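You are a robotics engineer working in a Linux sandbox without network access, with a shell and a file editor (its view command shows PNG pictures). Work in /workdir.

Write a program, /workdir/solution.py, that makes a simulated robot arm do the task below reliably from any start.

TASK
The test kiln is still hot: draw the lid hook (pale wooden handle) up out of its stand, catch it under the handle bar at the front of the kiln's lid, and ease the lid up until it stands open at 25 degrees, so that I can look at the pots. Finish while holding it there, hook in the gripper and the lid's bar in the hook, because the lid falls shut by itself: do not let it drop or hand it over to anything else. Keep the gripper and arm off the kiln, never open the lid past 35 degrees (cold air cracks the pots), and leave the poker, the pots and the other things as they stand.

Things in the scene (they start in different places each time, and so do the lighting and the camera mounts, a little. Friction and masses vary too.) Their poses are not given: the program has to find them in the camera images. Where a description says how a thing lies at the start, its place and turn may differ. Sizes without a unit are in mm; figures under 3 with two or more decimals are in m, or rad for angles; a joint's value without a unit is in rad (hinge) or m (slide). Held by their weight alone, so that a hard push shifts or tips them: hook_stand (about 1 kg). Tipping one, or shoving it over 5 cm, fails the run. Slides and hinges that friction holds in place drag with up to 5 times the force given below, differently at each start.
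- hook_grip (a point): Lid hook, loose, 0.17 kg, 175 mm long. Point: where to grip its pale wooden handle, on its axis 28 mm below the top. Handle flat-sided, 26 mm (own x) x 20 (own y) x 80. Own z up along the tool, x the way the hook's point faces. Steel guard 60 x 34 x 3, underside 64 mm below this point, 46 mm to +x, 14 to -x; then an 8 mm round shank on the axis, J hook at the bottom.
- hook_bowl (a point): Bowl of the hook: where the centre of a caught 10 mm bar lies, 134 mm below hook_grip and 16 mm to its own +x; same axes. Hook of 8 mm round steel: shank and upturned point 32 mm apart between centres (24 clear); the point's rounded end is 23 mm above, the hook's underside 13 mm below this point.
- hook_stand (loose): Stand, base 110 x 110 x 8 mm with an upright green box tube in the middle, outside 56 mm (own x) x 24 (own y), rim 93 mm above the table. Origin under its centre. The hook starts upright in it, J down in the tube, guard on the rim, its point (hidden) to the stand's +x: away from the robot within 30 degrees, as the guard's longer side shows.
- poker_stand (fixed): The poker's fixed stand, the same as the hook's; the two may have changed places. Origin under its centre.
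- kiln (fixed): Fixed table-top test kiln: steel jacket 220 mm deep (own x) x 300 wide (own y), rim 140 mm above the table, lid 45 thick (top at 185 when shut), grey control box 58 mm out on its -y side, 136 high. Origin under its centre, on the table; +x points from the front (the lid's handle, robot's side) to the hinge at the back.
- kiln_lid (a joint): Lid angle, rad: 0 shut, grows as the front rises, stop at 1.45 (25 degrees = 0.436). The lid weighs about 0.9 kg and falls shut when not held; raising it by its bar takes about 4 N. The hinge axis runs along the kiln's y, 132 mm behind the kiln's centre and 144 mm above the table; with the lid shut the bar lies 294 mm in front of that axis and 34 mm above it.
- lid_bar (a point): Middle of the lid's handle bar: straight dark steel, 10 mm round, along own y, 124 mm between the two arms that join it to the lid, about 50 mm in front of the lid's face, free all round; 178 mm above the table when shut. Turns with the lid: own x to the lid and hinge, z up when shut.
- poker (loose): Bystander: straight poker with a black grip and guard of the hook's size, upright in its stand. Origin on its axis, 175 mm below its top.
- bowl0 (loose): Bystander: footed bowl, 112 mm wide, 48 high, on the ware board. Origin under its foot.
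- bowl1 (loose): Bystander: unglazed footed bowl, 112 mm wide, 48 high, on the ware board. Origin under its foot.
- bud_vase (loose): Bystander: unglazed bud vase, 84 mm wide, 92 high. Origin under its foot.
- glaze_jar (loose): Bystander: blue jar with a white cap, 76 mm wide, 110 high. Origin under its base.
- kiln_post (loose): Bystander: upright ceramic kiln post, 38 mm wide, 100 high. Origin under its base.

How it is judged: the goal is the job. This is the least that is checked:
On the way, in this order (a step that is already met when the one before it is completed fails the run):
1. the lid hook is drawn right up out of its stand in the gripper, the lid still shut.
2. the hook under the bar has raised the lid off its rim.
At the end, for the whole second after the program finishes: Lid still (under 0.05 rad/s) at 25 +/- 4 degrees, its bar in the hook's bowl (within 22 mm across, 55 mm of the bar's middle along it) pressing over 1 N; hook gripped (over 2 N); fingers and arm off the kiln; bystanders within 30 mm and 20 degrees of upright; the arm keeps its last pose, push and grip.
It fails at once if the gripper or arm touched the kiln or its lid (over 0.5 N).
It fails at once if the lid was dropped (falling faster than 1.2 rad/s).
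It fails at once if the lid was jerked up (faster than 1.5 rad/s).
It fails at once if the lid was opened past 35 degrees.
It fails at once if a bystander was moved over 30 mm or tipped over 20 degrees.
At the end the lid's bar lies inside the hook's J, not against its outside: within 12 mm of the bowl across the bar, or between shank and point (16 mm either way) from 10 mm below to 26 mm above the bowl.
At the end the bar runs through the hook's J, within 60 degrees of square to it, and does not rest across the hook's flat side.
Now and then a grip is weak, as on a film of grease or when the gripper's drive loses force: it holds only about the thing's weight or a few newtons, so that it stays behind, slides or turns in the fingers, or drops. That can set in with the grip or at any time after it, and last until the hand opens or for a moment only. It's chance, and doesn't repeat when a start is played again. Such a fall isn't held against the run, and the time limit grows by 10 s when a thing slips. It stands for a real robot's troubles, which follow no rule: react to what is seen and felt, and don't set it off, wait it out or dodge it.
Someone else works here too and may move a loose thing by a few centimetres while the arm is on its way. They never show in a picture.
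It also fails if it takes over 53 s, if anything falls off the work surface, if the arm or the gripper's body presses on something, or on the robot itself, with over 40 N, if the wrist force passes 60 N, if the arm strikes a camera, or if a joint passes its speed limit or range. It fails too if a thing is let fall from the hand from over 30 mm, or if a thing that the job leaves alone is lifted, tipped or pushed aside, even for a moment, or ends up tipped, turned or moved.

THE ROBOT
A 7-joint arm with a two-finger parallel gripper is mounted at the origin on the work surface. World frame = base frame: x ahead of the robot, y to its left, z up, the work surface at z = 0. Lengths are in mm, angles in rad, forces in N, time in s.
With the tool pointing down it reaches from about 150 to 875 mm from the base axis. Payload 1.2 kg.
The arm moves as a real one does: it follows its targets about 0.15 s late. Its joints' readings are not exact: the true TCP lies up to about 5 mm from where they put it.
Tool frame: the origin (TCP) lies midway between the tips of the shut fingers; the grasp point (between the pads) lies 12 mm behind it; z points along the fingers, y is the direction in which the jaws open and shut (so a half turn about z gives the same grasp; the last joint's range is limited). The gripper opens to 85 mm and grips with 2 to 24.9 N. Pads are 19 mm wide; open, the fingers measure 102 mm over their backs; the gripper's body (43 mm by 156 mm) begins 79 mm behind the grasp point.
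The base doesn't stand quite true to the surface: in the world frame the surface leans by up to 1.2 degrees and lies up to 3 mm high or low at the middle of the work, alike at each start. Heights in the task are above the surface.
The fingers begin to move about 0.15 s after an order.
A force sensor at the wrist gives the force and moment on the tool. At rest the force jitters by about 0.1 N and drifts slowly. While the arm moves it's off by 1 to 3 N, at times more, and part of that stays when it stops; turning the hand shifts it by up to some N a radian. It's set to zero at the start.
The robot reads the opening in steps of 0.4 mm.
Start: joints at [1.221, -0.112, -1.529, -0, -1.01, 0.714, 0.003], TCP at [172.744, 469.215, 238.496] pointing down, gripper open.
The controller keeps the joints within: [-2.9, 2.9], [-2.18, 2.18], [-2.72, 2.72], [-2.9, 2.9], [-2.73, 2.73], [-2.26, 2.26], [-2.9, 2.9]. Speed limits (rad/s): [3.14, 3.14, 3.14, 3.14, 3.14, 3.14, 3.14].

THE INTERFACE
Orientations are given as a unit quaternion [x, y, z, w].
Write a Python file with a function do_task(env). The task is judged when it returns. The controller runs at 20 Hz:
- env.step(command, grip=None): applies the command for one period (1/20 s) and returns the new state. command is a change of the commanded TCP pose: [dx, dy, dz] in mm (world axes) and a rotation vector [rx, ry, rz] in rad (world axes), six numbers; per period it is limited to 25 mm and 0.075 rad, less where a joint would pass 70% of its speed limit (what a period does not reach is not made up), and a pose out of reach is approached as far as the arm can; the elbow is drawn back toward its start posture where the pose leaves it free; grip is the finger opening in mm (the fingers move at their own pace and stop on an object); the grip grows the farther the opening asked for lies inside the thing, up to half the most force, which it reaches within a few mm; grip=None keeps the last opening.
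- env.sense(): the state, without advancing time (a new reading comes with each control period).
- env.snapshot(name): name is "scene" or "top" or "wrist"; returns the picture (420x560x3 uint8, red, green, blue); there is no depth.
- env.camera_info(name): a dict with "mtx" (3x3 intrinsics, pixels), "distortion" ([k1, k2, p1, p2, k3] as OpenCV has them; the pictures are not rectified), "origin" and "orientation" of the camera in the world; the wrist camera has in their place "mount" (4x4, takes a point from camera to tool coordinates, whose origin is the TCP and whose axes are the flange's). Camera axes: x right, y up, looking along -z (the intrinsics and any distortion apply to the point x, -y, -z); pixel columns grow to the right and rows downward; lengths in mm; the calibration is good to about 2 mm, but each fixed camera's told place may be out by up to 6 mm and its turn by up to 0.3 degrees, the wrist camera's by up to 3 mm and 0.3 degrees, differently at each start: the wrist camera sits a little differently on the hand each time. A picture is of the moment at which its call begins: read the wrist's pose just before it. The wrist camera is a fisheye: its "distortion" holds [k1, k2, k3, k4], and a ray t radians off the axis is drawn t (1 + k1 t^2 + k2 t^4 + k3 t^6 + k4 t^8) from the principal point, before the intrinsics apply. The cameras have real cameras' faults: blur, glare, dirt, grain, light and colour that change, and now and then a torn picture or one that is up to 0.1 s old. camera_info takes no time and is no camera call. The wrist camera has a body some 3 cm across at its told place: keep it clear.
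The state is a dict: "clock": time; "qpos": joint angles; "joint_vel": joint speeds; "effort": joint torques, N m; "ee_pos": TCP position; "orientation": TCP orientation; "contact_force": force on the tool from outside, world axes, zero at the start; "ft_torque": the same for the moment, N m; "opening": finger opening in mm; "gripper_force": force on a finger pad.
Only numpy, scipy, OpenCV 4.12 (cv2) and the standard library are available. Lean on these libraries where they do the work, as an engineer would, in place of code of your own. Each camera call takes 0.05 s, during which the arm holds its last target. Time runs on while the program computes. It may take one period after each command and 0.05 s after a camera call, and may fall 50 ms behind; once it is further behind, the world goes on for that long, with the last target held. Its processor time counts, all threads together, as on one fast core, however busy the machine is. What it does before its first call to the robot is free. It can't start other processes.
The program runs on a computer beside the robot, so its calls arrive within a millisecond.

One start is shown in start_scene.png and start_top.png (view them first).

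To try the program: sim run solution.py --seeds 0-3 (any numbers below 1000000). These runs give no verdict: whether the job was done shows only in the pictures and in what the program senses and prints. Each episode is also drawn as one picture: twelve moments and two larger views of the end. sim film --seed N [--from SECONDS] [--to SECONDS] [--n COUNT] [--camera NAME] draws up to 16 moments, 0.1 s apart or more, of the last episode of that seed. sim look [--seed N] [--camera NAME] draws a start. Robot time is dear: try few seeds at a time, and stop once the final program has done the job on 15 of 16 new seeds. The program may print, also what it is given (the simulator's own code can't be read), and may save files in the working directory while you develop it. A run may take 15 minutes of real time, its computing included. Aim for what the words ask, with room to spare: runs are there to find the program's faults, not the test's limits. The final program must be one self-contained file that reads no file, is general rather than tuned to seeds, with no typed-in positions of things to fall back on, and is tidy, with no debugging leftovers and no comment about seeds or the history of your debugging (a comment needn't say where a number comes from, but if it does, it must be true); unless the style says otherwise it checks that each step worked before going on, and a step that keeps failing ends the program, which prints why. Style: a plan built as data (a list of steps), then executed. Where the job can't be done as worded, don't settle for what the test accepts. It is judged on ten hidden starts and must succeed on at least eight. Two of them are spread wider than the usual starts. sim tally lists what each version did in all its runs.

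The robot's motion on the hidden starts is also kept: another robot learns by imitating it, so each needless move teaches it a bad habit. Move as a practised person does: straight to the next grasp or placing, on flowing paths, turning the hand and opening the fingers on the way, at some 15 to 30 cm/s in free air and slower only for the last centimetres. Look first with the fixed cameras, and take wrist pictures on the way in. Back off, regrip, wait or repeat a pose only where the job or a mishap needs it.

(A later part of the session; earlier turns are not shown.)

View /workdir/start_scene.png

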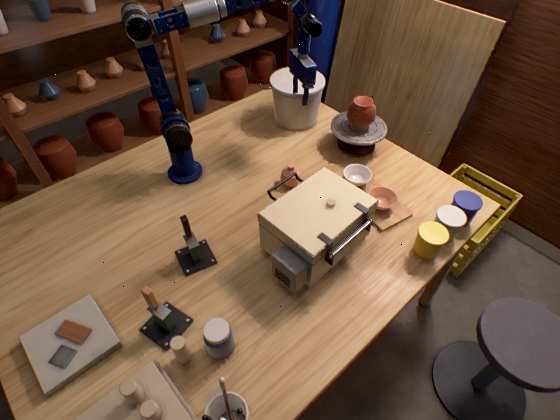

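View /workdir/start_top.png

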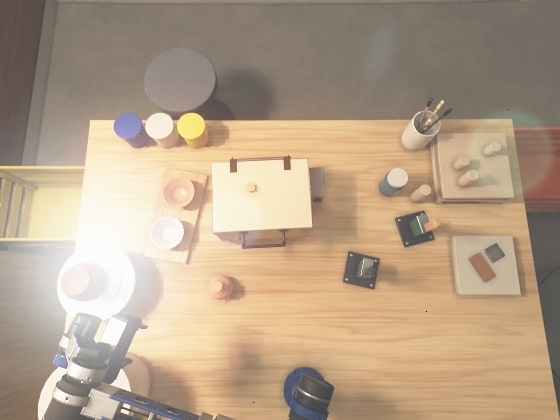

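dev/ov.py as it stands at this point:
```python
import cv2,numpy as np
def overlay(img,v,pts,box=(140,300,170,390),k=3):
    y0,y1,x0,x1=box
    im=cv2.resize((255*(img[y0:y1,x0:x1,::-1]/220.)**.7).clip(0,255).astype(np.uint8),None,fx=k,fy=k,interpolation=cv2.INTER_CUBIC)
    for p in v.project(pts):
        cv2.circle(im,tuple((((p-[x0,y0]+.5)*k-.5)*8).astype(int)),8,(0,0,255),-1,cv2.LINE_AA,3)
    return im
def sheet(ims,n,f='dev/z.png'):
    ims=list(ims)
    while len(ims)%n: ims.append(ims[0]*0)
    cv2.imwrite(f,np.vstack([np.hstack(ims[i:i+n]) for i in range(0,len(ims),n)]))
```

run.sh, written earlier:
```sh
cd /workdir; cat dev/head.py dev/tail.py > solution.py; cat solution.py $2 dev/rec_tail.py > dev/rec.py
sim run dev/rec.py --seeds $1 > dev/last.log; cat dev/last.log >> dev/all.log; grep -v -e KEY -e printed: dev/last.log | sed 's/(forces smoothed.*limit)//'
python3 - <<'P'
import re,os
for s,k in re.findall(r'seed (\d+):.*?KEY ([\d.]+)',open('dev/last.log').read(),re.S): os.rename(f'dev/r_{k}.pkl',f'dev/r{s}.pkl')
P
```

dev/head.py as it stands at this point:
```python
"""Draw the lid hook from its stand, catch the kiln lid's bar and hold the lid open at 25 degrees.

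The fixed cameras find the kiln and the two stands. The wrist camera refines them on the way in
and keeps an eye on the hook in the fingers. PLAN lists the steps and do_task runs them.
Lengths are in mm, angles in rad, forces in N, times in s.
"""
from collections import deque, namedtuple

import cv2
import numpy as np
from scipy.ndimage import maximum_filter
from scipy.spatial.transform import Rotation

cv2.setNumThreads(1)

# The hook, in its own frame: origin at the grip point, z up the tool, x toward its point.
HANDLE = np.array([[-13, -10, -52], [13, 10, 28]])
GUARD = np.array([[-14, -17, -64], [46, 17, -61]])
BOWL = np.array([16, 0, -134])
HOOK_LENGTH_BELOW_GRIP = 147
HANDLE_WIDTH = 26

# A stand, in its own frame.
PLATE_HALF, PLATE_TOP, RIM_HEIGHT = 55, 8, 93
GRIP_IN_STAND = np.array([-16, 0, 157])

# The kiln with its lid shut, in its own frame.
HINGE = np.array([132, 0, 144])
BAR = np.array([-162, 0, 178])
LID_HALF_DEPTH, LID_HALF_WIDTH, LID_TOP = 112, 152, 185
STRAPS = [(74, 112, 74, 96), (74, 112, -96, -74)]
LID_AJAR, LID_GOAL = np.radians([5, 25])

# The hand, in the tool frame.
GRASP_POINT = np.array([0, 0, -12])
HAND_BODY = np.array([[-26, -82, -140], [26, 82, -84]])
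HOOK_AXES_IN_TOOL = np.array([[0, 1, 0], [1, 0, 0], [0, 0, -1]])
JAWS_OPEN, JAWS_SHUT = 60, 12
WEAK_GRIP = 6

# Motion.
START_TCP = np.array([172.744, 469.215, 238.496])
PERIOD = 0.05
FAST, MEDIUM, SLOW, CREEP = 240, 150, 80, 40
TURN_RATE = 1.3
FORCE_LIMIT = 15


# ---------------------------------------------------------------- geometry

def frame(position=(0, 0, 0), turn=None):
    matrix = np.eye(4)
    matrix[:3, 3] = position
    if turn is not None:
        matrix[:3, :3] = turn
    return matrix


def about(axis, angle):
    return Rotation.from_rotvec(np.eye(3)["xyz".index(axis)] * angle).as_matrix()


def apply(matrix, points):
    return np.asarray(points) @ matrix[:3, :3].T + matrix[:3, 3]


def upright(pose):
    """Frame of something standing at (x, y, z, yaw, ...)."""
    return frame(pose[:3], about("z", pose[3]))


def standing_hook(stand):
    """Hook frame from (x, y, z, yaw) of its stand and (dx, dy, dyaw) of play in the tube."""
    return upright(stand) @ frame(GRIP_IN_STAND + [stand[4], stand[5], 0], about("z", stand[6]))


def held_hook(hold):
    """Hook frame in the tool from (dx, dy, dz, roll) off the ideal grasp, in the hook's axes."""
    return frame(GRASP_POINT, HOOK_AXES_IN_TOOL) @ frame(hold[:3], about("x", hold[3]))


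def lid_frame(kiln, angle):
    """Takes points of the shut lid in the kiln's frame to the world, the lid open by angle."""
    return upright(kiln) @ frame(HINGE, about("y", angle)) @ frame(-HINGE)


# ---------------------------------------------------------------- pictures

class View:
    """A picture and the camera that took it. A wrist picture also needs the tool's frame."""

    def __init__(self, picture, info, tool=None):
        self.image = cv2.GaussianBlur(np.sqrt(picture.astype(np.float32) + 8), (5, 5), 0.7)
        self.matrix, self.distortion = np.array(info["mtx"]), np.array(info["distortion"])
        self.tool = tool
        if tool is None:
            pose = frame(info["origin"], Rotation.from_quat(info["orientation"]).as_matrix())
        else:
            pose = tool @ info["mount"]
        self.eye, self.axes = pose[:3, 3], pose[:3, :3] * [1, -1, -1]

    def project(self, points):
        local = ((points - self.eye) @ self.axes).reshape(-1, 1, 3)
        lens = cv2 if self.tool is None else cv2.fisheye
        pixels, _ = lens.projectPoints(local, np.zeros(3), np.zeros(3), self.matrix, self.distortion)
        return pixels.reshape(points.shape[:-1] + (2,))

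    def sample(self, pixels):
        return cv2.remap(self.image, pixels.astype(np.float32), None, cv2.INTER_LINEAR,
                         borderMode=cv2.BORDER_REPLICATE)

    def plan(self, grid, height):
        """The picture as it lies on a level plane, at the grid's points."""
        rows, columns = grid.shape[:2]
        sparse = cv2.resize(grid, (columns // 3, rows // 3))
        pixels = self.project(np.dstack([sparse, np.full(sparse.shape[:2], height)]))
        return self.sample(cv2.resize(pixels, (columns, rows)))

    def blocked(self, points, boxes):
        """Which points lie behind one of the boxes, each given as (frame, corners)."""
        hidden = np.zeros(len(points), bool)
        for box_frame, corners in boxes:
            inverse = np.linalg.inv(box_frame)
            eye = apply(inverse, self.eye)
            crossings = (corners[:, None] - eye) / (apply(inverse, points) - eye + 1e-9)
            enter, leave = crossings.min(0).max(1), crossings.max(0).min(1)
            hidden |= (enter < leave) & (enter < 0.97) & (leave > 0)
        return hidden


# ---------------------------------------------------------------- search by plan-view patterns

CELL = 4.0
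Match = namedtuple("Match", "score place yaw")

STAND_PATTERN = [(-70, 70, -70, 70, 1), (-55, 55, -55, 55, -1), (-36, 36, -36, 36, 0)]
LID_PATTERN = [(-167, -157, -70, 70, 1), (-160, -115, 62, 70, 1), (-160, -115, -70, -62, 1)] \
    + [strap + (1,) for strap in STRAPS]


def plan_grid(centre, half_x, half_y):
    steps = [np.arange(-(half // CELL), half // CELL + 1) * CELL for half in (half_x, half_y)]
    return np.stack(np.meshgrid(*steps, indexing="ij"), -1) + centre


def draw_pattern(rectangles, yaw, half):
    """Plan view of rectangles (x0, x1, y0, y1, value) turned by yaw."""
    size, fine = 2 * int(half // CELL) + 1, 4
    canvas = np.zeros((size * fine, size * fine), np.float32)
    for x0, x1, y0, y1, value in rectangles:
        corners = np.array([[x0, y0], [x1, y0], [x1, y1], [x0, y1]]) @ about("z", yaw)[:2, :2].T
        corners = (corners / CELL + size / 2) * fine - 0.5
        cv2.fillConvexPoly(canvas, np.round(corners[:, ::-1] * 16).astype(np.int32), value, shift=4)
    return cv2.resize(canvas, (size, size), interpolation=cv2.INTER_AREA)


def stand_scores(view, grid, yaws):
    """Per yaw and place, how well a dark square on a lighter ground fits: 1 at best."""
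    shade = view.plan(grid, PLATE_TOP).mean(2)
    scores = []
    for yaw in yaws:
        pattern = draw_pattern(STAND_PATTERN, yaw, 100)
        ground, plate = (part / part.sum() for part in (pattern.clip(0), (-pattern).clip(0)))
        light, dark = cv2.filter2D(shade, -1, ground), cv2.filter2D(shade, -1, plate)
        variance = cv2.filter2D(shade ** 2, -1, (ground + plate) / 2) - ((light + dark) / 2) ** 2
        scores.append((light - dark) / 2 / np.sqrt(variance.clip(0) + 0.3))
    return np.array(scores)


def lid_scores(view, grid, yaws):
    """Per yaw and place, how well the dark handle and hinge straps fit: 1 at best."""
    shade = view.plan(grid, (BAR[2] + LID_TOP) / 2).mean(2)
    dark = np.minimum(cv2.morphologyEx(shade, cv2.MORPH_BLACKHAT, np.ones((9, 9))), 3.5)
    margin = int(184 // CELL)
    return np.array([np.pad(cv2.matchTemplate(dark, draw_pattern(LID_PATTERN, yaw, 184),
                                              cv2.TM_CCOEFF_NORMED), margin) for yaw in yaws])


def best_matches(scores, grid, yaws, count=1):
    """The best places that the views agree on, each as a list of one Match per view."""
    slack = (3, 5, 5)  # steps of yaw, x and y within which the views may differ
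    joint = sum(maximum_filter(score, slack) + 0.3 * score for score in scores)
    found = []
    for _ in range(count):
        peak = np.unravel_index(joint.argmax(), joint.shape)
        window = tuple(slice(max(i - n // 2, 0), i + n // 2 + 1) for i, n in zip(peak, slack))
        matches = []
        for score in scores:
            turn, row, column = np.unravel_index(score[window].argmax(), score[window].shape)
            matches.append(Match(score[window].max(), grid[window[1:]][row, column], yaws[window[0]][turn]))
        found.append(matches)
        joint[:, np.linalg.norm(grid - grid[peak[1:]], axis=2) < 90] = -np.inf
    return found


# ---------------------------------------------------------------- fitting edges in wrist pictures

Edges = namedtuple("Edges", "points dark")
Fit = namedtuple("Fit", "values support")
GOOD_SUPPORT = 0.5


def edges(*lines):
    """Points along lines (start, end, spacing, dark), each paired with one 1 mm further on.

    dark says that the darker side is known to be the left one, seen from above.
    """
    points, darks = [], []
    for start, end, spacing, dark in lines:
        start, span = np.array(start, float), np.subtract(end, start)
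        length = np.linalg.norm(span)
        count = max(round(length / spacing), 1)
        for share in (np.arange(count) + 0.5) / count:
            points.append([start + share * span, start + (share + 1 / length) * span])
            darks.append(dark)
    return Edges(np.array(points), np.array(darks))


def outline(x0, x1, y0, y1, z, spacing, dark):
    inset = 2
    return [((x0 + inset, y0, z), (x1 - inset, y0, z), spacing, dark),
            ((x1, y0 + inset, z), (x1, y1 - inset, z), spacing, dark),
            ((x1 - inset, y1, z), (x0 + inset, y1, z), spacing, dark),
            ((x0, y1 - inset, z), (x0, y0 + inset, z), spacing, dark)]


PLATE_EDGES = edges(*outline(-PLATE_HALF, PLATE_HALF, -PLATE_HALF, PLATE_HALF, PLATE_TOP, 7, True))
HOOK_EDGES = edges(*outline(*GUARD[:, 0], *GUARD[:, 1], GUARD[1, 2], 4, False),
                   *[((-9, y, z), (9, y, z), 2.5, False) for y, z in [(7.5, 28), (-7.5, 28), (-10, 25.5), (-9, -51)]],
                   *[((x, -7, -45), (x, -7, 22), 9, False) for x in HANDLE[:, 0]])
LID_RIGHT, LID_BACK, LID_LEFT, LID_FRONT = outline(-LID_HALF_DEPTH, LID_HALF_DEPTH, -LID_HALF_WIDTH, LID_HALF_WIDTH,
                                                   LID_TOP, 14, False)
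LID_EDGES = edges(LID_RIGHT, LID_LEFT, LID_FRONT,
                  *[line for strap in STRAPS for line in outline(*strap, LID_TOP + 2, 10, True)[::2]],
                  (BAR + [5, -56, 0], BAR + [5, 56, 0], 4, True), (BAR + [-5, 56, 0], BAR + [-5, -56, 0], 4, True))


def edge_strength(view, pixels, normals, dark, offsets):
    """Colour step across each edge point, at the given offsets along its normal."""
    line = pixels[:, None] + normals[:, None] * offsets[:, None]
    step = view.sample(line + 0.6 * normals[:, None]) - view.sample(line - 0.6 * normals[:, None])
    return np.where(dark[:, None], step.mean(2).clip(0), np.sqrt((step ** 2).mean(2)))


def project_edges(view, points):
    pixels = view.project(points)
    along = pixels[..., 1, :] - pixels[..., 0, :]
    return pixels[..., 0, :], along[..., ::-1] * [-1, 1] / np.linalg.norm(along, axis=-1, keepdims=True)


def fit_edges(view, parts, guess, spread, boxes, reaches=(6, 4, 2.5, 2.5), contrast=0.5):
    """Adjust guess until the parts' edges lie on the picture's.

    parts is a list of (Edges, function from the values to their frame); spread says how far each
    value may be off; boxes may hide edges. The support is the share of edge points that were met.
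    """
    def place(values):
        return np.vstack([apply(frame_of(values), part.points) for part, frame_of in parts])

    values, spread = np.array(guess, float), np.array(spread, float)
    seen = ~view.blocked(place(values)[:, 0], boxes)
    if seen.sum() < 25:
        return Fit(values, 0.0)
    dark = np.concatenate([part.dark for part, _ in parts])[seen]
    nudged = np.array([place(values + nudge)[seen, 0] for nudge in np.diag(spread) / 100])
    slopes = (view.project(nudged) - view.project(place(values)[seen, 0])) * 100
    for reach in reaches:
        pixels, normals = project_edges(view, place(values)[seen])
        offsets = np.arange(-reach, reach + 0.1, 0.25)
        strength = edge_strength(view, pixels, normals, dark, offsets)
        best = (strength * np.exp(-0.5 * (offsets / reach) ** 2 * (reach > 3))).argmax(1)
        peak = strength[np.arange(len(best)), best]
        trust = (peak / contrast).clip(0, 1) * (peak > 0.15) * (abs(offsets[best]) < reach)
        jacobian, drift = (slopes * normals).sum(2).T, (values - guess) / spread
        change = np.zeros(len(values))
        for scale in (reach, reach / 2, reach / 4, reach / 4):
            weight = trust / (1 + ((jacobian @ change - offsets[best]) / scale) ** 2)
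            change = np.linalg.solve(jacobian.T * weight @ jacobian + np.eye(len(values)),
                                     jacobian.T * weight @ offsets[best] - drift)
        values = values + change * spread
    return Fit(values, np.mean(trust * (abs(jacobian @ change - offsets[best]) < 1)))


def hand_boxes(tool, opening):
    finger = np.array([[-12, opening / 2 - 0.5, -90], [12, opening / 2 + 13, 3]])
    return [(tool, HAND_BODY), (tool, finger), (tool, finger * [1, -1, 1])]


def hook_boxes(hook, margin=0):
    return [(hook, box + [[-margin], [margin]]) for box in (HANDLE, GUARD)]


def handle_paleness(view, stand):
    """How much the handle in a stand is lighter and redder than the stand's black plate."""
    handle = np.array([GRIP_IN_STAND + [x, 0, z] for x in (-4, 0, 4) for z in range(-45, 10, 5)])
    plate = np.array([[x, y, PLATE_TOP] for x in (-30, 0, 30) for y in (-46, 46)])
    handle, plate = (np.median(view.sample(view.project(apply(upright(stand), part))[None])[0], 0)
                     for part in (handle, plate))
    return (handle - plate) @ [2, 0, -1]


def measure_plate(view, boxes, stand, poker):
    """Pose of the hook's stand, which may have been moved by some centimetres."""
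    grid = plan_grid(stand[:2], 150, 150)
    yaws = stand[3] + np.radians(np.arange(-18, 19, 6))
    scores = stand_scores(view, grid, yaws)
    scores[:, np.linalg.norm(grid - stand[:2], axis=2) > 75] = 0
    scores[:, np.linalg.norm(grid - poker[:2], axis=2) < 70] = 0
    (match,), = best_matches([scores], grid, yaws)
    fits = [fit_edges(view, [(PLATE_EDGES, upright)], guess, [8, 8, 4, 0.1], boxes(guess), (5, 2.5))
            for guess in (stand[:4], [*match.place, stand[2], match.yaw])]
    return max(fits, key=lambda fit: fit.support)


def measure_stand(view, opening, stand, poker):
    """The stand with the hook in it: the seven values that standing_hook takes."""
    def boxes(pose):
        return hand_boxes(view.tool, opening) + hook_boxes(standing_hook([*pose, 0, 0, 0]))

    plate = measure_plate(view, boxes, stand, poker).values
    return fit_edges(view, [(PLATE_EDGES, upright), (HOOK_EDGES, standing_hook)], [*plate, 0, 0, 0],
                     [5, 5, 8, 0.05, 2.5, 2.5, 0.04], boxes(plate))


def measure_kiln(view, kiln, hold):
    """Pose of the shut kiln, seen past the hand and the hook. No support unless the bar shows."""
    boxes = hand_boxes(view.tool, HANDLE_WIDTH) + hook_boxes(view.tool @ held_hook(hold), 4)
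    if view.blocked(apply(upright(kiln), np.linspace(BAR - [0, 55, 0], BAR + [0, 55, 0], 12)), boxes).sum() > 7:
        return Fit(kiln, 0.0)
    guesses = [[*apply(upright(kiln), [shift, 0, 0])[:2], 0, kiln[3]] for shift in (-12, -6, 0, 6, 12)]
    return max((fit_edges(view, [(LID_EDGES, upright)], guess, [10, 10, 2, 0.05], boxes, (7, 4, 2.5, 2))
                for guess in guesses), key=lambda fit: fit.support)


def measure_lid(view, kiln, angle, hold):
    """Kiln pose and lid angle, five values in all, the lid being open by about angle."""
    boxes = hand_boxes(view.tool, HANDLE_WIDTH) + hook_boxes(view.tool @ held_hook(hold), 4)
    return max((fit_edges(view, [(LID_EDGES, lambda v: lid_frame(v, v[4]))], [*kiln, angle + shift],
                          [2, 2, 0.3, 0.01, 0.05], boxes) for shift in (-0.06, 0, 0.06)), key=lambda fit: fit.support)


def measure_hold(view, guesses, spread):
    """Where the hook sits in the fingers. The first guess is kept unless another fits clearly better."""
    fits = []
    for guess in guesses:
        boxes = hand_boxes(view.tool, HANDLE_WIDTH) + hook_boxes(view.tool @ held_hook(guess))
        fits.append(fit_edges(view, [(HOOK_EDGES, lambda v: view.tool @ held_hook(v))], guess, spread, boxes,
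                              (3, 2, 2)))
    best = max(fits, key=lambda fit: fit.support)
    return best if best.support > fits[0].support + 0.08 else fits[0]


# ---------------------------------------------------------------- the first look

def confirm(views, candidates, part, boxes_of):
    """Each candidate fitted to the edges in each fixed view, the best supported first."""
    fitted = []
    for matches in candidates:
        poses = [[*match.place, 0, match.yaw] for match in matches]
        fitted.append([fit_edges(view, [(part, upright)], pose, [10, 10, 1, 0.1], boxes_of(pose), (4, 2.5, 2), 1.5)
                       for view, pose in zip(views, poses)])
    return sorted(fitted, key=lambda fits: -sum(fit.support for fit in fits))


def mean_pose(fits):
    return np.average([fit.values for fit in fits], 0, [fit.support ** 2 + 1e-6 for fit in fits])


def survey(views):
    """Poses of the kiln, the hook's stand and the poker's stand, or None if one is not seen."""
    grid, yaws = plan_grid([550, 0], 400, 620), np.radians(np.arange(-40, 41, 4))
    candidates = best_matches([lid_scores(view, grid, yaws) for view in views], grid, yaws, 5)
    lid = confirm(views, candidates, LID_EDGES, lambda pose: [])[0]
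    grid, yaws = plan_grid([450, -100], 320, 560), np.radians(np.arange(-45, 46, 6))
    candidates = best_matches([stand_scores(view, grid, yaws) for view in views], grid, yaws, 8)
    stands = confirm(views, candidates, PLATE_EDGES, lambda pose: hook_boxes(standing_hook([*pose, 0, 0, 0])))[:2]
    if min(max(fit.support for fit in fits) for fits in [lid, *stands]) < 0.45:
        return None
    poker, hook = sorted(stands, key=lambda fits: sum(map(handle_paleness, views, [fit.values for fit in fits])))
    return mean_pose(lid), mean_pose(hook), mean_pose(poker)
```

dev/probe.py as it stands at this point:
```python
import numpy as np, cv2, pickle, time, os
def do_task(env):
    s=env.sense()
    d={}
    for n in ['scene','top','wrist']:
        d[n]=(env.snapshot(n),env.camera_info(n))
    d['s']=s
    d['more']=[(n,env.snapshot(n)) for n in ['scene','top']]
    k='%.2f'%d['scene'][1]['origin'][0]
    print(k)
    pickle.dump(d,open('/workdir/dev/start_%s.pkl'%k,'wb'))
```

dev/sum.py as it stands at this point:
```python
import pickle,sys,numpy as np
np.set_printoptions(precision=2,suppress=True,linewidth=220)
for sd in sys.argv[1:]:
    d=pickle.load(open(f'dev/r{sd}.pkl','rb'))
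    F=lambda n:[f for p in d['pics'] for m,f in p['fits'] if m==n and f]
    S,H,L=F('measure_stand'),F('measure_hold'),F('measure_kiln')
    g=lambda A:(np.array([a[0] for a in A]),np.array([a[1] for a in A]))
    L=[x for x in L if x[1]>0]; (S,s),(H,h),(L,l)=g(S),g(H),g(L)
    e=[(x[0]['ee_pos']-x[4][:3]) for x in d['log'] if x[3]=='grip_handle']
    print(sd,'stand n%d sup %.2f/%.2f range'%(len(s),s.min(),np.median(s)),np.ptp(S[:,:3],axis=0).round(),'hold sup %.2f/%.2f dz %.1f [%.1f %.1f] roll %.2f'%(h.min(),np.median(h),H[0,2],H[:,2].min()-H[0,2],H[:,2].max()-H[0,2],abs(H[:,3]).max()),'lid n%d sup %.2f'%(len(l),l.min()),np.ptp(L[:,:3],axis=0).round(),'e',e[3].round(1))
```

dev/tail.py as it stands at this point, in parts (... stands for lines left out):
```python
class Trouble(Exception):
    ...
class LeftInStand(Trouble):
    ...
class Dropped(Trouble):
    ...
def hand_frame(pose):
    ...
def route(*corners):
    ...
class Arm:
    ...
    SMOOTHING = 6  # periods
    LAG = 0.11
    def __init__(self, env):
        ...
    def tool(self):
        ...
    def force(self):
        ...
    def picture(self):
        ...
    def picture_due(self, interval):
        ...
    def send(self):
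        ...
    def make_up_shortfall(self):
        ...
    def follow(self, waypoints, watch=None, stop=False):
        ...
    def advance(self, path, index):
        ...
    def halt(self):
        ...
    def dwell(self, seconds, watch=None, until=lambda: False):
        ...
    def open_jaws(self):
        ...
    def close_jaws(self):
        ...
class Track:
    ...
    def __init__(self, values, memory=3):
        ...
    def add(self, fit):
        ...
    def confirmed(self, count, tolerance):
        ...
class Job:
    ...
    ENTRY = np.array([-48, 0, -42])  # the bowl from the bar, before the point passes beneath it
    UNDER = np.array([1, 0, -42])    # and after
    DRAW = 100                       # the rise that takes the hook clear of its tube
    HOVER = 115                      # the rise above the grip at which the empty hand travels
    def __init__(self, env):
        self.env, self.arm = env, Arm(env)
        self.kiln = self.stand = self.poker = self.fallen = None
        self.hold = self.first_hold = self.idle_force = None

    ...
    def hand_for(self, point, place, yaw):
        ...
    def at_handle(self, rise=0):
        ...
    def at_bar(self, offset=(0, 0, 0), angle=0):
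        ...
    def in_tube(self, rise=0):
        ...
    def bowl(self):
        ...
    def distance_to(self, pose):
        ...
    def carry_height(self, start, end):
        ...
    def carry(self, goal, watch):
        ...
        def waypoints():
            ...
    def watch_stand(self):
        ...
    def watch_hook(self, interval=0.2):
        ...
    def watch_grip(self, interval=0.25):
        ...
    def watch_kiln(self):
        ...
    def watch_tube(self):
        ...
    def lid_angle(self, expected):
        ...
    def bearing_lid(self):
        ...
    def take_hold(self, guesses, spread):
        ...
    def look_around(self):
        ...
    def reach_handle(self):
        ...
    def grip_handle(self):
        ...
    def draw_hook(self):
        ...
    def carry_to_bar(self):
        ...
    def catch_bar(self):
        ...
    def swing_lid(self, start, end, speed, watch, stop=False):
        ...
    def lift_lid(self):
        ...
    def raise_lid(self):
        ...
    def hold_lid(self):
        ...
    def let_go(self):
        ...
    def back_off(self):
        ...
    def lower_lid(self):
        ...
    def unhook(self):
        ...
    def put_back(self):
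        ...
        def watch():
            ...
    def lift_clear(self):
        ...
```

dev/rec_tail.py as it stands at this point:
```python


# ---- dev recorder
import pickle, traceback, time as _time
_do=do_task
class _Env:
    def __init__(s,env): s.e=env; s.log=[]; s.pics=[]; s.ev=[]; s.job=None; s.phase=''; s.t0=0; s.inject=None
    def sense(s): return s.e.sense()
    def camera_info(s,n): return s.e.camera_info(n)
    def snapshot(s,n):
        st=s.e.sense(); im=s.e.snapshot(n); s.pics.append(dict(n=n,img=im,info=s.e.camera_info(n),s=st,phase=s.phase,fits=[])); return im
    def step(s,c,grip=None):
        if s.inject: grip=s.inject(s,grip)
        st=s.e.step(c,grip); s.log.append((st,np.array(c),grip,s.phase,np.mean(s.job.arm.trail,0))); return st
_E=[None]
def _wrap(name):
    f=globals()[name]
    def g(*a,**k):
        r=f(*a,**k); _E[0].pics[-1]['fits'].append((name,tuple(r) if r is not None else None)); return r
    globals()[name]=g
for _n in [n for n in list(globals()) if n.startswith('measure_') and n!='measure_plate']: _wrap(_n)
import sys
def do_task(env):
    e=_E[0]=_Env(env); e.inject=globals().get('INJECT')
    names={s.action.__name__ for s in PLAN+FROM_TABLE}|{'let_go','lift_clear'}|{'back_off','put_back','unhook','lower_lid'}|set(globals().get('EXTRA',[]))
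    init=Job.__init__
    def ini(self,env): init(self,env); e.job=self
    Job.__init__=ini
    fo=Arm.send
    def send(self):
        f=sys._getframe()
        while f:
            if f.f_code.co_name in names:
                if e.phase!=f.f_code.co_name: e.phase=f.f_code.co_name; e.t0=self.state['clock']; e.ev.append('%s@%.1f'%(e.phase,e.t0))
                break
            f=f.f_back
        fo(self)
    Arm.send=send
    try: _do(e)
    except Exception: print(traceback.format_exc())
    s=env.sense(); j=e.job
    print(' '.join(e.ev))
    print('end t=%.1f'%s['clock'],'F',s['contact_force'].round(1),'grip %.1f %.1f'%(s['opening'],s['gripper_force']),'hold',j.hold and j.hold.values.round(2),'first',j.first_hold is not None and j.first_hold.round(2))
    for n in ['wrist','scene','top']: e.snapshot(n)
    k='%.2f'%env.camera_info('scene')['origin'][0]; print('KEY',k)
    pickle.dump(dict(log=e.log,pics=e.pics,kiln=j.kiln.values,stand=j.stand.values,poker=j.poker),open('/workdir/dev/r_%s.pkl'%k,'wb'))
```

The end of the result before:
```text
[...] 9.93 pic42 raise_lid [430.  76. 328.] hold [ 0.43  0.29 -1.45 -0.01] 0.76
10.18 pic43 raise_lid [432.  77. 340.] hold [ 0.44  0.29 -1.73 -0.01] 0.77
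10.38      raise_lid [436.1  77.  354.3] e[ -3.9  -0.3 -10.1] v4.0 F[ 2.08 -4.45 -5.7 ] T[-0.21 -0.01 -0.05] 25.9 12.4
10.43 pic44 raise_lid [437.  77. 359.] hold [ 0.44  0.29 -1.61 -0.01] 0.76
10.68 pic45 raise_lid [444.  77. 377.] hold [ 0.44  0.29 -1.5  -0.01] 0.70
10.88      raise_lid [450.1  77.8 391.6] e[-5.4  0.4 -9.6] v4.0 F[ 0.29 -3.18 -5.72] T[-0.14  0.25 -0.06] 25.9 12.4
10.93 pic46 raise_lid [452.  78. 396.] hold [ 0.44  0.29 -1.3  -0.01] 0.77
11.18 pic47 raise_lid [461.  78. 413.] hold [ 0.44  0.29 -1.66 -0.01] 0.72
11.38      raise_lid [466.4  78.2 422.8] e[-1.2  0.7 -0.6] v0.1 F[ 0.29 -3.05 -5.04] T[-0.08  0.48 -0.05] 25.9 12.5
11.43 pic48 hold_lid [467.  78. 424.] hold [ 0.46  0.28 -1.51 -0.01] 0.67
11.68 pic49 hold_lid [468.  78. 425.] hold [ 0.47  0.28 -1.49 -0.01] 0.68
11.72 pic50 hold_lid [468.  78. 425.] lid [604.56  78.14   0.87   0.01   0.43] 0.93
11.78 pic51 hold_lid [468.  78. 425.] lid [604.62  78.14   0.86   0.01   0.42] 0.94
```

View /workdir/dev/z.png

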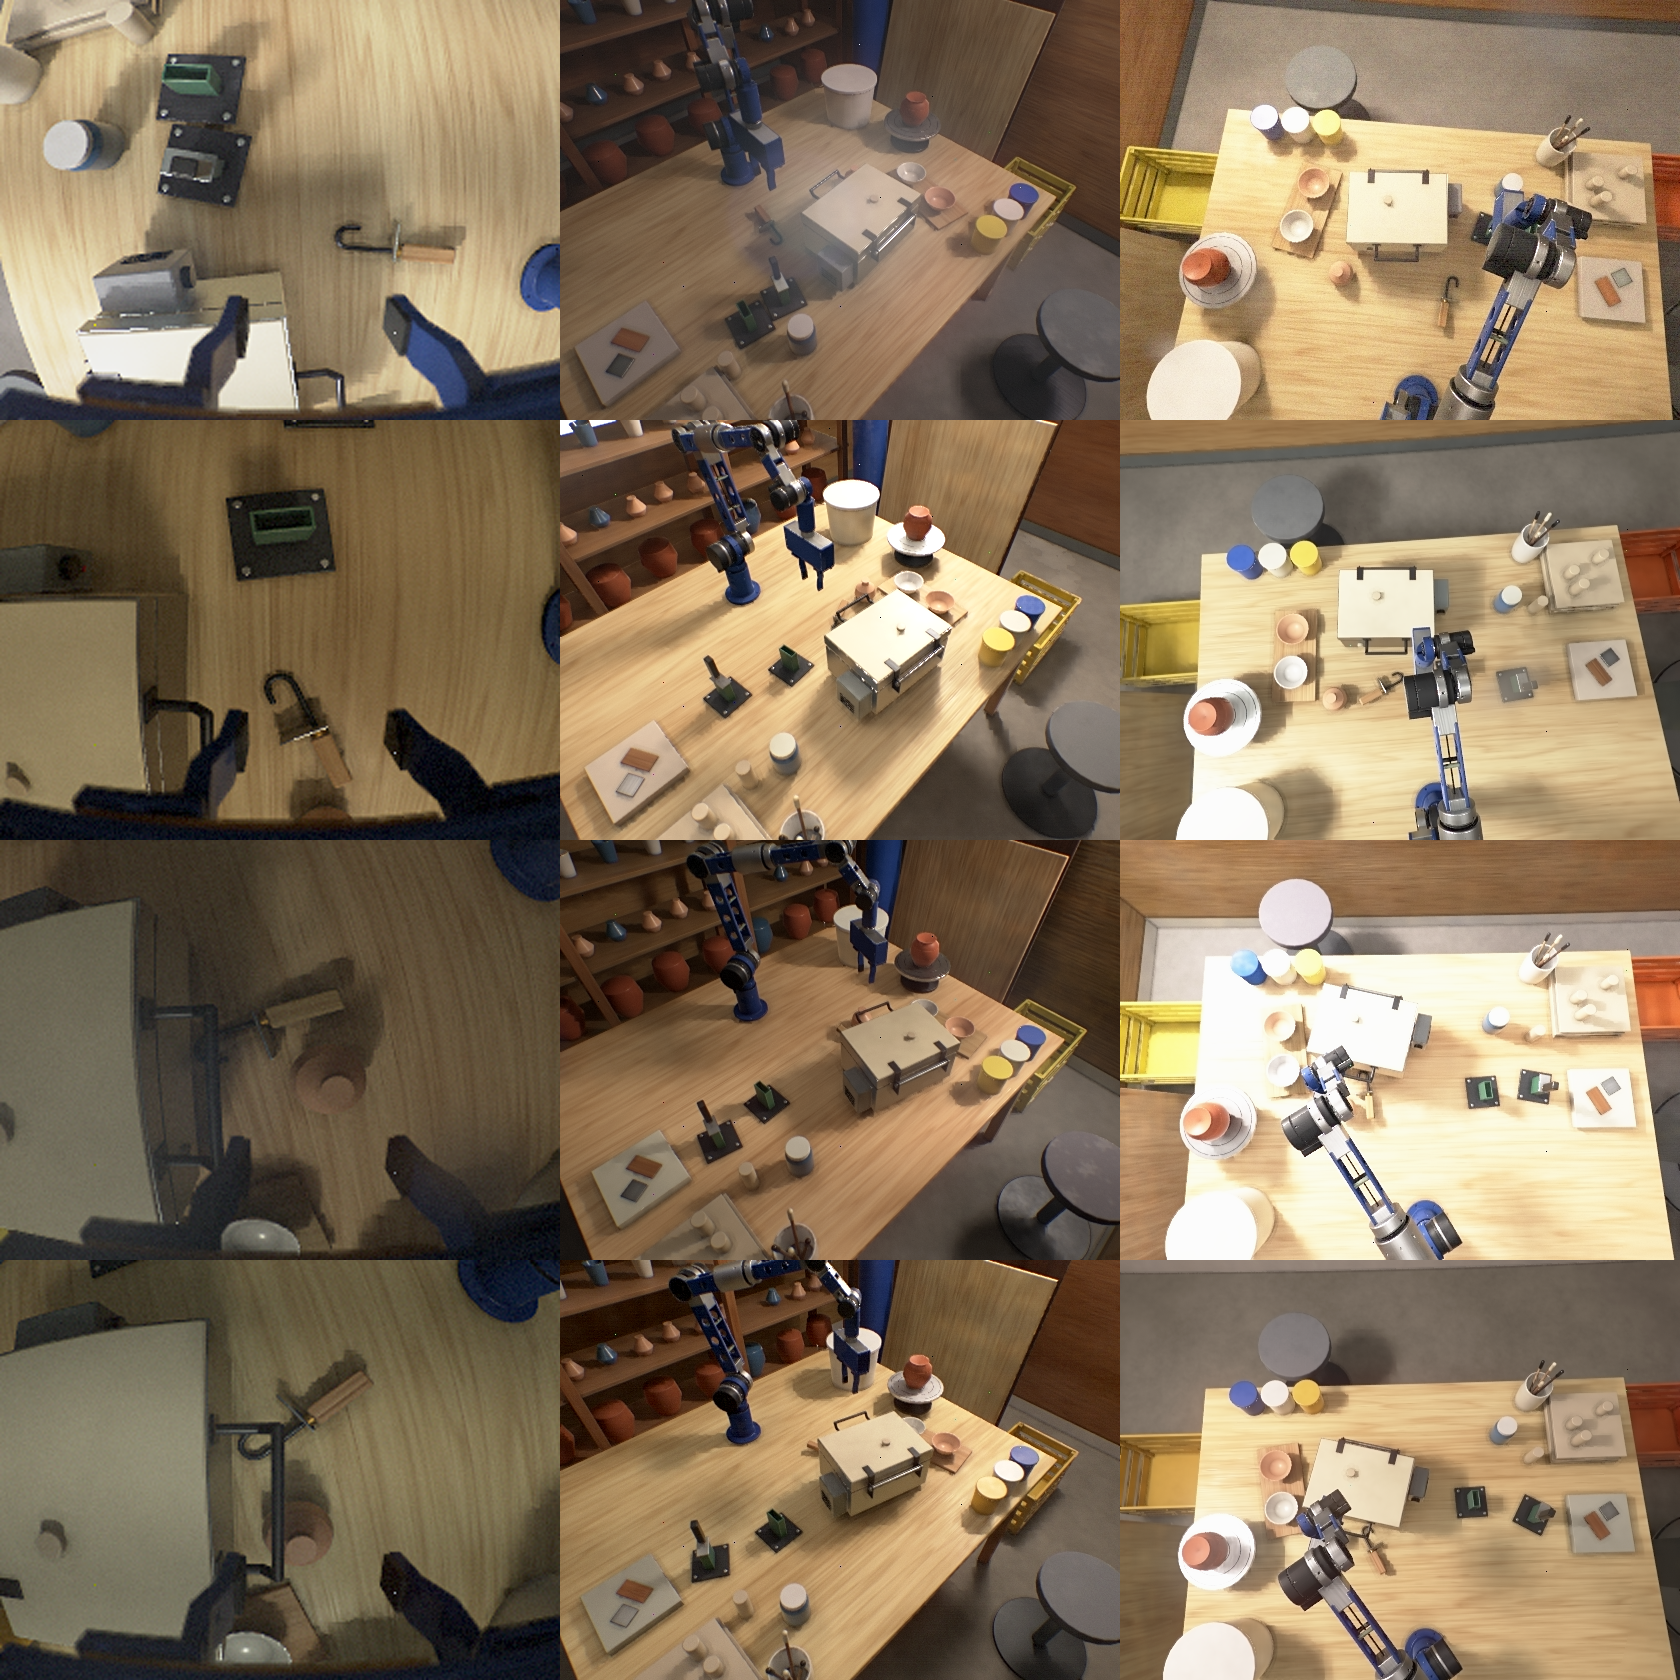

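```bash
cd /workdir; python3 - <<'E'
s=open('dev/head.py').read()
s=s.replace('''def lid_frame(''','''def lying_hook(pose, side):
    """Hook frame from (x, y, z, yaw, tilt) of the guard edge it lies on; side is the sign of its y that is up."""
    return upright(pose) @ frame(turn=about("x", side * (np.pi / 2 - pose[4]))) \\
        @ frame([0, side * GUARD[1, 1], -GUARD[:, 2].mean()])


def lid_frame(''')
s=s.replace('''def edge_strength(''','''def lying_edges(side):
    """Outline of the hook lying on its side, seen from above."""
    bend = [(16 - 16 * np.cos(angle), 0, -127 - 16 * np.sin(angle)) for angle in np.linspace(0, np.pi, 7)]
    rod = np.array([(0, 0, -68), *bend, (32, 0, -113)])
    lines = []
    for start, end in zip(rod, rod[1:]):
        right = 4 * side * np.cross(end - start, [0, 1, 0]) / np.linalg.norm(end - start)
        lines += [(start + right, end + right, 5, True), (end - right, start - right, 5, True)]
    lines += [((x, 5 * side, -48), (x, 5 * side, 25), 5, False) for x in HANDLE[:, 0]]
    lines += [((-9, 7 * side, z), (9, 7 * side, z), 4, False) for z in HANDLE[:, 2]]
    return edges(*lines, ((-12, 17 * side, -62.5), (44, 17 * side, -62.5), 7, False))


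LYING_EDGES = {side: lying_edges(side) for side in (1, -1)}


def edge_strength(''')
s=s.replace('''# ---------------------------------------------------------------- the first look''','''def measure_lying(view, boxes, pose, side, contrast=0.5):
    return fit_edges(view, [(LYING_EDGES[side], lambda v: lying_hook(v, side))], pose, [6, 6, 1, 0.1, 0.03],
                     boxes, (4, 2.5, 2, 1.5), contrast)


def search_lying(view, boxes, centre):
    """The best Fit of a hook lying on the table around centre, and which side of it is up."""
    grid, yaws = plan_grid(centre, 340, 340), np.radians(np.arange(0, 360, 6))
    plan = view.plan(grid, 15)
    slope = cv2.Sobel(plan, -1, 0, 1) + 1j * cv2.Sobel(plan, -1, 1, 0)
    direction = (slope ** 2).mean(2)  # squared, so that an edge reads the same from both sides
    direction /= abs(direction) + 15
    found = []
    for side, part in LYING_EDGES.items():
        scores = []
        for yaw in yaws:
            points = apply(lying_hook([0, 0, 0, yaw, LYING_TILT], side), part.points) @ [1, 1j, 0]
            cells = np.round(points[:, 0] / CELL) + 26 * (1 + 1j)
            pattern = np.zeros((53, 53), np.complex64)
            np.add.at(pattern, (cells.real.astype(int), cells.imag.astype(int)), -np.diff(points)[:, 0] ** 2)
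            scores.append(cv2.filter2D(direction.real, -1, pattern.real) + cv2.filter2D(direction.imag, -1, pattern.imag))
        for match, in best_matches([np.array(scores)], grid, yaws, 30, apart=20):
            found.append((measure_lying(view, boxes, [*match.place, 0, match.yaw, LYING_TILT], side), side))
    return max(found, key=lambda entry: entry[0].support)


# ---------------------------------------------------------------- the first look''')
s=s.replace("def best_matches(scores, grid, yaws, count=1):","def best_matches(scores, grid, yaws, count=1, apart=90):").replace("axis=2) < 90] = -np.inf","axis=2) < apart] = -np.inf")
s=s.replace("HANDLE_WIDTH = 26\n","HANDLE_WIDTH = 26\nLYING_TILT = 0.17  # on the table it rests on its guard and its J, the handle raised\n")
open('dev/head.py','w').write(s)
E
cat > dev/t5.py <<'E'
import sys,pickle,time; sys.path.insert(0,'/workdir/dev')
from head import *
import head
from ov import *
np.set_printoptions(precision=2,suppress=True,linewidth=250); ims=[]
ml=head.measure_lying; L=[]
def g(*a): r=ml(*a); L.append(r); return r
head.measure_lying=g
for sd in range(16,20):
    d=pickle.load(open(f'dev/r{sd}.pkl','rb')); p=d['pics'][-3]; s=p['s']; L.clear()
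    v=View(p['img'],p['info'],frame(s['ee_pos'],Rotation.from_quat(s['orientation']).as_matrix()))
    t=time.time(); f,side=search_lying(v,hand_boxes(v.tool,60),s['ee_pos'][:2]); print(sd,f,side,time.time()-t)
    print([(i,round(float(L[i].support),2),L[i].values[:2].round().tolist()) for i in np.argsort([-x.support for x in L])[:6]])
    ims.append(overlay(p['img'],v,apply(lying_hook(f.values,side),LYING_EDGES[side].points[:,0]),(90,300,140,420),3))
sheet(ims,2)
E
python3 dev/t5.py
```

View /workdir/dev/z.png

```text
16 Fit(values=array([314.88, -71.98,  -0.15,   4.61,   0.17]), support=np.float32(0.86980927)) 1 0.6176402568817139
[(np.int64(1), 0.87, [315.0, -72.0]), (np.int64(7), 0.83, [316.0, -72.0]), (np.int64(49), 0.73, [314.0, -72.0]), (np.int64(45), 0.59, [310.0, -99.0]), (np.int64(2), 0.55, [312.0, -84.0]), (np.int64(18), 0.49, [673.0, 50.0])]
17 Fit(values=array([391.56, 146.71,   0.07,   0.42,   0.16]), support=np.float32(0.8007128)) -1 0.6051661968231201
[(np.int64(33), 0.8, [392.0, 147.0]), (np.int64(30), 0.77, [392.0, 147.0]), (np.int64(38), 0.67, [388.0, 144.0]), (np.int64(43), 0.65, [360.0, 232.0]), (np.int64(21), 0.53, [437.0, 160.0]), (np.int64(35), 0.51, [403.0, 154.0])]
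18 Fit(values=array([429.75, 191.65,  -0.05,   1.65,   0.16]), support=np.float32(0.53865546)) -1 0.6380925178527832
[(np.int64(34), 0.54, [430.0, 192.0]), (np.int64(59), 0.5, [611.0, 371.0]), (np.int64(8), 0.49, [611.0, 371.0]), (np.int64(10), 0.42, [608.0, -29.0]), (np.int64(36), 0.42, [603.0, 322.0]), (np.int64(33), 0.4, [540.0, 67.0])]
19 Fit(values=array([331.39, 174.94,  -0.06,   5.15,   0.17]), support=np.float32(0.5787956)) 1 0.6303980350494385
[(np.int64(1), 0.58, [331.0, 175.0]), (np.int64(0), 0.54, [336.0, 165.0]), (np.int64(40), 0.54, [392.0, 252.0]), (np.int64(33), 0.51, [343.0, 150.0]), (np.int64(59), 0.48, [506.0, -15.0]), (np.int64(26), 0.47, [405.0, 257.0])]
```

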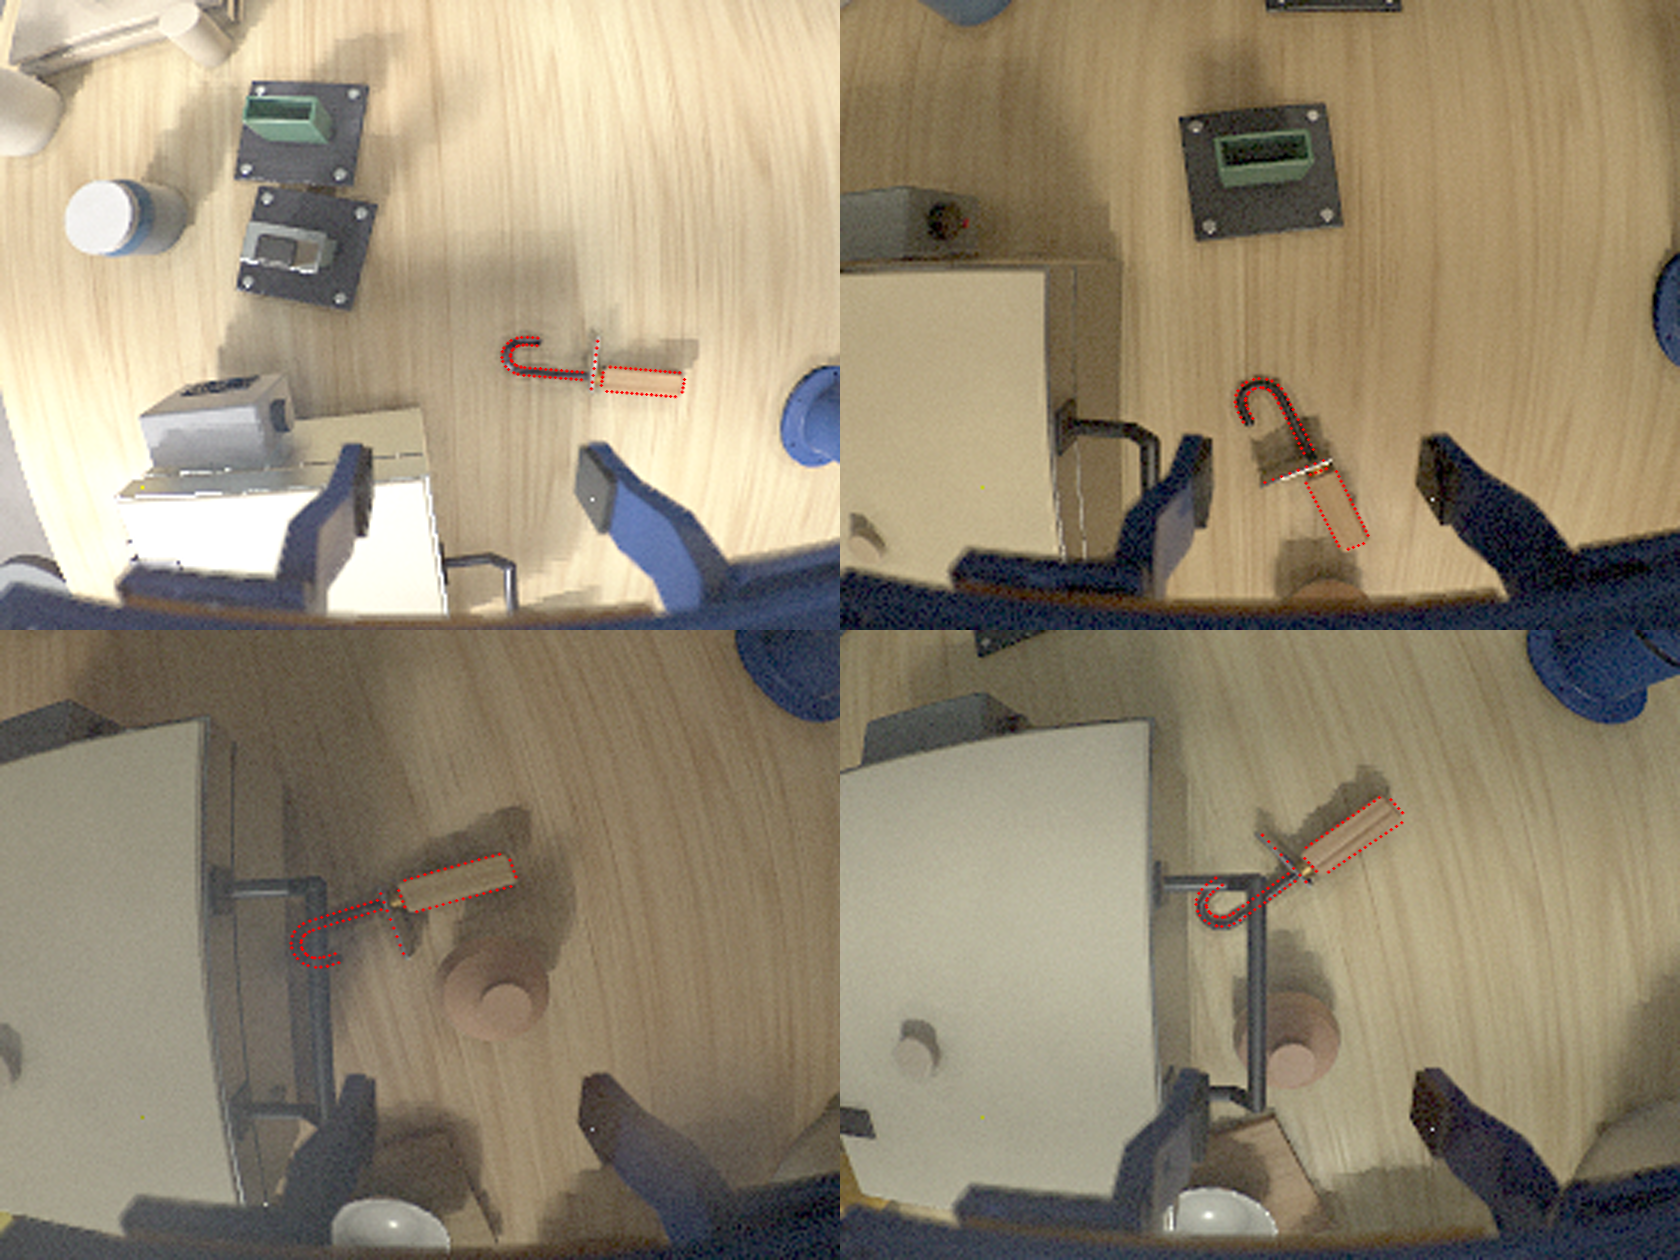

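```bash
cd /workdir; python3 - <<'E'
s=open('dev/head.py').read()
s=s.replace('''def measure_lying(view, boxes, pose, side, contrast=0.5):
    return fit_edges(view, [(LYING_EDGES[side], lambda v: lying_hook(v, side))], pose, [6, 6, 1, 0.1, 0.03],
                     boxes, (4, 2.5, 2, 1.5), contrast)
''','''def measure_lying(view, boxes, pose, side):
    """Pose of the hook lying on the table. Parts that are hidden lessen the support."""
    fit = fit_edges(view, [(LYING_EDGES[side], lambda v: lying_hook(v, side))], pose, [6, 6, 1, 0.1, 0.03],
                    boxes, (4, 2.5, 2, 1.5))
    hidden = view.blocked(apply(lying_hook(fit.values, side), LYING_EDGES[side].points[:, 0]), boxes).mean()
    return Fit(fit.values, fit.support * (1 - 0.7 * hidden))
''')
s=s.replace('''LID_AJAR, LID''','''KILN_BOXES = np.array([[[-113, -153, 0], [140, 153, 205]],     # jacket and lid
                       [[-168, -71, 155], [-112, 71, 184]],    # handle
                       [[-70, -210, 0], [90, -150, 137]]])     # control box
LID_AJAR, LID''')
s=s.replace("GRIP_IN_STAND = ","STAND_BOX = np.array([[-32, -18, 0], [32, 18, 185]])  # the tube with a tool in it\nGRIP_IN_STAND = ")
s=s.replace("HOOK_AXES_IN_TOOL = ","WRIST_CAMERA_BODY = np.array([[-88, -2, -190], [40, 40, -130]])\nHOOK_AXES_IN_TOOL = ",1)
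open('dev/head.py','w').write(s)
open('dev/fallen.py','w').write('''    def fixed_boxes(self):
        return [(upright(self.kiln.values), box) for box in KILN_BOXES] + [(upright(self.poker), STAND_BOX)]

    def at_fallen(self, rise=0):
        """Hand pose over the handle of the lying hook, turned no further than the last joint allows."""
        pose = self.fallen.values
        x, y, z = lying_hook(pose, self.fallen_side)[:3, 3] + GRASP_POINT
        neutral = np.arctan2(y, x) + np.pi / 2
        turn = np.clip(np.angle(np.exp(1j * (pose[3] - neutral))), -MOST_TURN, MOST_TURN)
        return np.array([x, y, max(z, 8) + rise, neutral + turn])

    def room_for_hand(self, pose):
        """Whether the hand can come down to the pose without touching the kiln or the poker."""
        cloud = np.vstack([np.stack(np.meshgrid(*np.linspace(*box, 12).T), -1).reshape(-1, 3)
                           for box in (HAND_BODY, WRIST_CAMERA_BODY)])
        cloud = apply(hand_frame(pose), cloud)
        for box_frame, (low, high) in self.fixed_boxes():
            local = apply(np.linalg.inv(box_frame), cloud)
            if ((local[:, :2] > low[:2] - 6).all(1) & (local < high + 6).all(1)).any():
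                return False
        return True

    def find_fallen(self):
        arm = self.arm
        arm.jaws = JAWS_OPEN
        dropped_at = arm.lead
        near_bar = self.distance_to(apply(upright(self.kiln.values), BAR)) < 150
        for shift in ([-90 * near_bar, 0, 0], [-130, 130, 0]):
            x, y, _ = dropped_at[:3] + about("z", self.kiln.values[3]) @ shift
            x, y = np.array([x, y]) * max(1, 260 / np.hypot(x, y))
            arm.follow(lambda: np.array([[x, y, max(dropped_at[2], 280), dropped_at[3], MEDIUM]]), stop=True)
            arm.dwell(0.5)
            view = arm.picture()
            boxes = hand_boxes(view.tool, JAWS_OPEN) + self.fixed_boxes()
            fit, self.fallen_side = search_lying(view, boxes, dropped_at[:2])
            if fit.support > 0.58:
                self.fallen = Track(fit.values)
                return
        raise Trouble("it is not seen lying on the table")

    def reach_fallen(self):
        arm, start = self.arm, self.arm.lead
        if not self.room_for_hand(self.at_fallen()):
            raise Trouble("the hand would touch the kiln or the poker")

        def watch():
            if self.distance_to(self.at_fallen()) < 20 and arm.picture_due(0.25):
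                view = arm.picture()
                boxes = hand_boxes(view.tool, arm.state["opening"]) + self.fixed_boxes()
                self.fallen.add(measure_lying(view, boxes, self.fallen.values, self.fallen_side))

        arm.jaws = JAWS_NARROW
        arm.follow(lambda: route((start, 0, 0), (self.at_fallen(240), FAST, 30), (self.at_fallen(110), MEDIUM, 0)), watch)
        if not arm.dwell(1.5, watch, until=lambda: self.fallen.confirmed(2, 5)):
            raise Trouble("it does not show from above")
        arm.follow(lambda: np.array([[*self.at_fallen(), SLOW]]), watch, stop=True)

    def grip_fallen(self):
        self.arm.close_jaws()

    def hang_hook(self):
        """Lift the hook by its handle, so that it swings down between the pads and hangs upright."""
        arm = self.arm
        x, y, _, yaw = arm.lead
        arm.follow(lambda: np.array([[x, y, HOOK_LENGTH_BELOW_GRIP + 5, yaw, SLOW]]), stop=True)
        arm.dwell(0.5)
        for j in np.arange(25,27.5,.1):
            arm.picture(); arm.jaws=j; arm.dwell(.2); print('%.1f %.1f %.1f'%(j,arm.state['opening'],arm.state['gripper_force']),arm.state['ft_torque'].round(2))
            if arm.state['gripper_force']<2: break
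        raise SystemError
''')
s=open('dev/head.py').read()
s=s.replace("JAWS_OPEN, JAWS_SHUT = 60, 12","JAWS_OPEN, JAWS_NARROW, JAWS_SHUT = 60, 46, 12").replace("FORCE_LIMIT = 15","MOST_TURN = 2.7  # of the last joint\nFORCE_LIMIT = 15")
open('dev/head.py','w').write(s)
s=open('dev/tail.py').read()
s=s.replace("self.poker = self.fallen = None","self.poker = self.fallen = self.fallen_side = None")
open('dev/tail.py','w').write(s)
E
sed -i "s/n!='measure_plate'/n not in ('measure_plate',)/" dev/rec_tail.py
bash dev/run.sh 16-17 dev/inj.py | grep -v -e File -e '^      '
```

```text
seed 16: ran (32.17 s, 2.72 s of it while the program computed)
  peaks : {'wrist_N': 13.0, 'joint_speed': 0.44}
    Could not carry the hook to the lid's bar: the grip went weak. Trying again.
    Could not put the hook back for a fresh grip: the hook slipped out of the fingers. Trying again.
    Could not reach for the fallen hook: it does not show from above. Trying again.
    Could not grip the fallen hook: the fingers did not close firmly on the handle. Trying again.
    Could not grip the fallen hook: the fingers did not close firmly on the handle. Giving up.
    reach_handle@0.0 grip_handle@5.7 draw_hook@6.3 carry_to_bar@7.1 put_back@8.9 find_fallen@9.3 reach_fallen@10.2 back_off@14.5 find_fallen@15.7 reach_fallen@16.6 grip_fallen@19.9 back_off@20.9 find_fallen@23.1 reach_fallen@26.6 grip_fallen@30.4
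    end t=30.7 F [-3.8  1.7 12.9] grip 33.8 12.6 hold [ 0.88 -0.38 -1.73 -0.  ] first [ 0.86 -0.36 -1.15  0.  ]
seed 17: ran (21.88 s, 1.68 s of it while the program computed)
  peaks : {'wrist_N': 2.74, 'joint_speed': 0.38}
    Could not carry the hook to the lid's bar: the grip went weak. Trying again.
    Could not put the hook back for a fresh grip: the hook slipped out of the fingers. Trying again.
    25.0 25.9 12.4 [ 0.12  0.07 -0.03]
    25.1 25.9 12.4 [ 0.12  0.07 -0.03]
    25.2 25.9 12.4 [ 0.12  0.07 -0.04]
    25.3 25.9 12.4 [ 0.12  0.07 -0.02]
    25.4 25.9 12.4 [ 0.12  0.07 -0.03]
    25.5 25.9 12.4 [ 0.12  0.07 -0.03]
    25.6 25.9 12.4 [ 0.12  0.07 -0.03]
    25.7 25.9 10.7 [ 0.11  0.07 -0.03]
    25.8 25.9 7.2 [ 0.1   0.07 -0.03]
    25.9 25.9 3.6 [ 0.01  0.01 -0.03]
    26.0 25.9 0.8 [ 0.08  0.04 -0.04]
    Traceback (most recent call last):
    SystemError
    
    reach_handle@0.0 grip_handle@4.7 draw_hook@5.3 carry_to_bar@6.1 put_back@7.1 find_fallen@7.4 reach_fallen@11.1 grip_fallen@14.8 hang_hook@15.1
    end t=20.4 F [ 1.  -0.6 -1.4] grip 25.9 0.8 hold [ 1.07  0.44 -2.1  -0.02] first [ 1.07  0.47 -1.37 -0.  ]
seed 16 drawn, picture: /workdir/pics/film_75_16.png
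seed 17 drawn, picture: /workdir/pics/film_75_17.png
2 run
```

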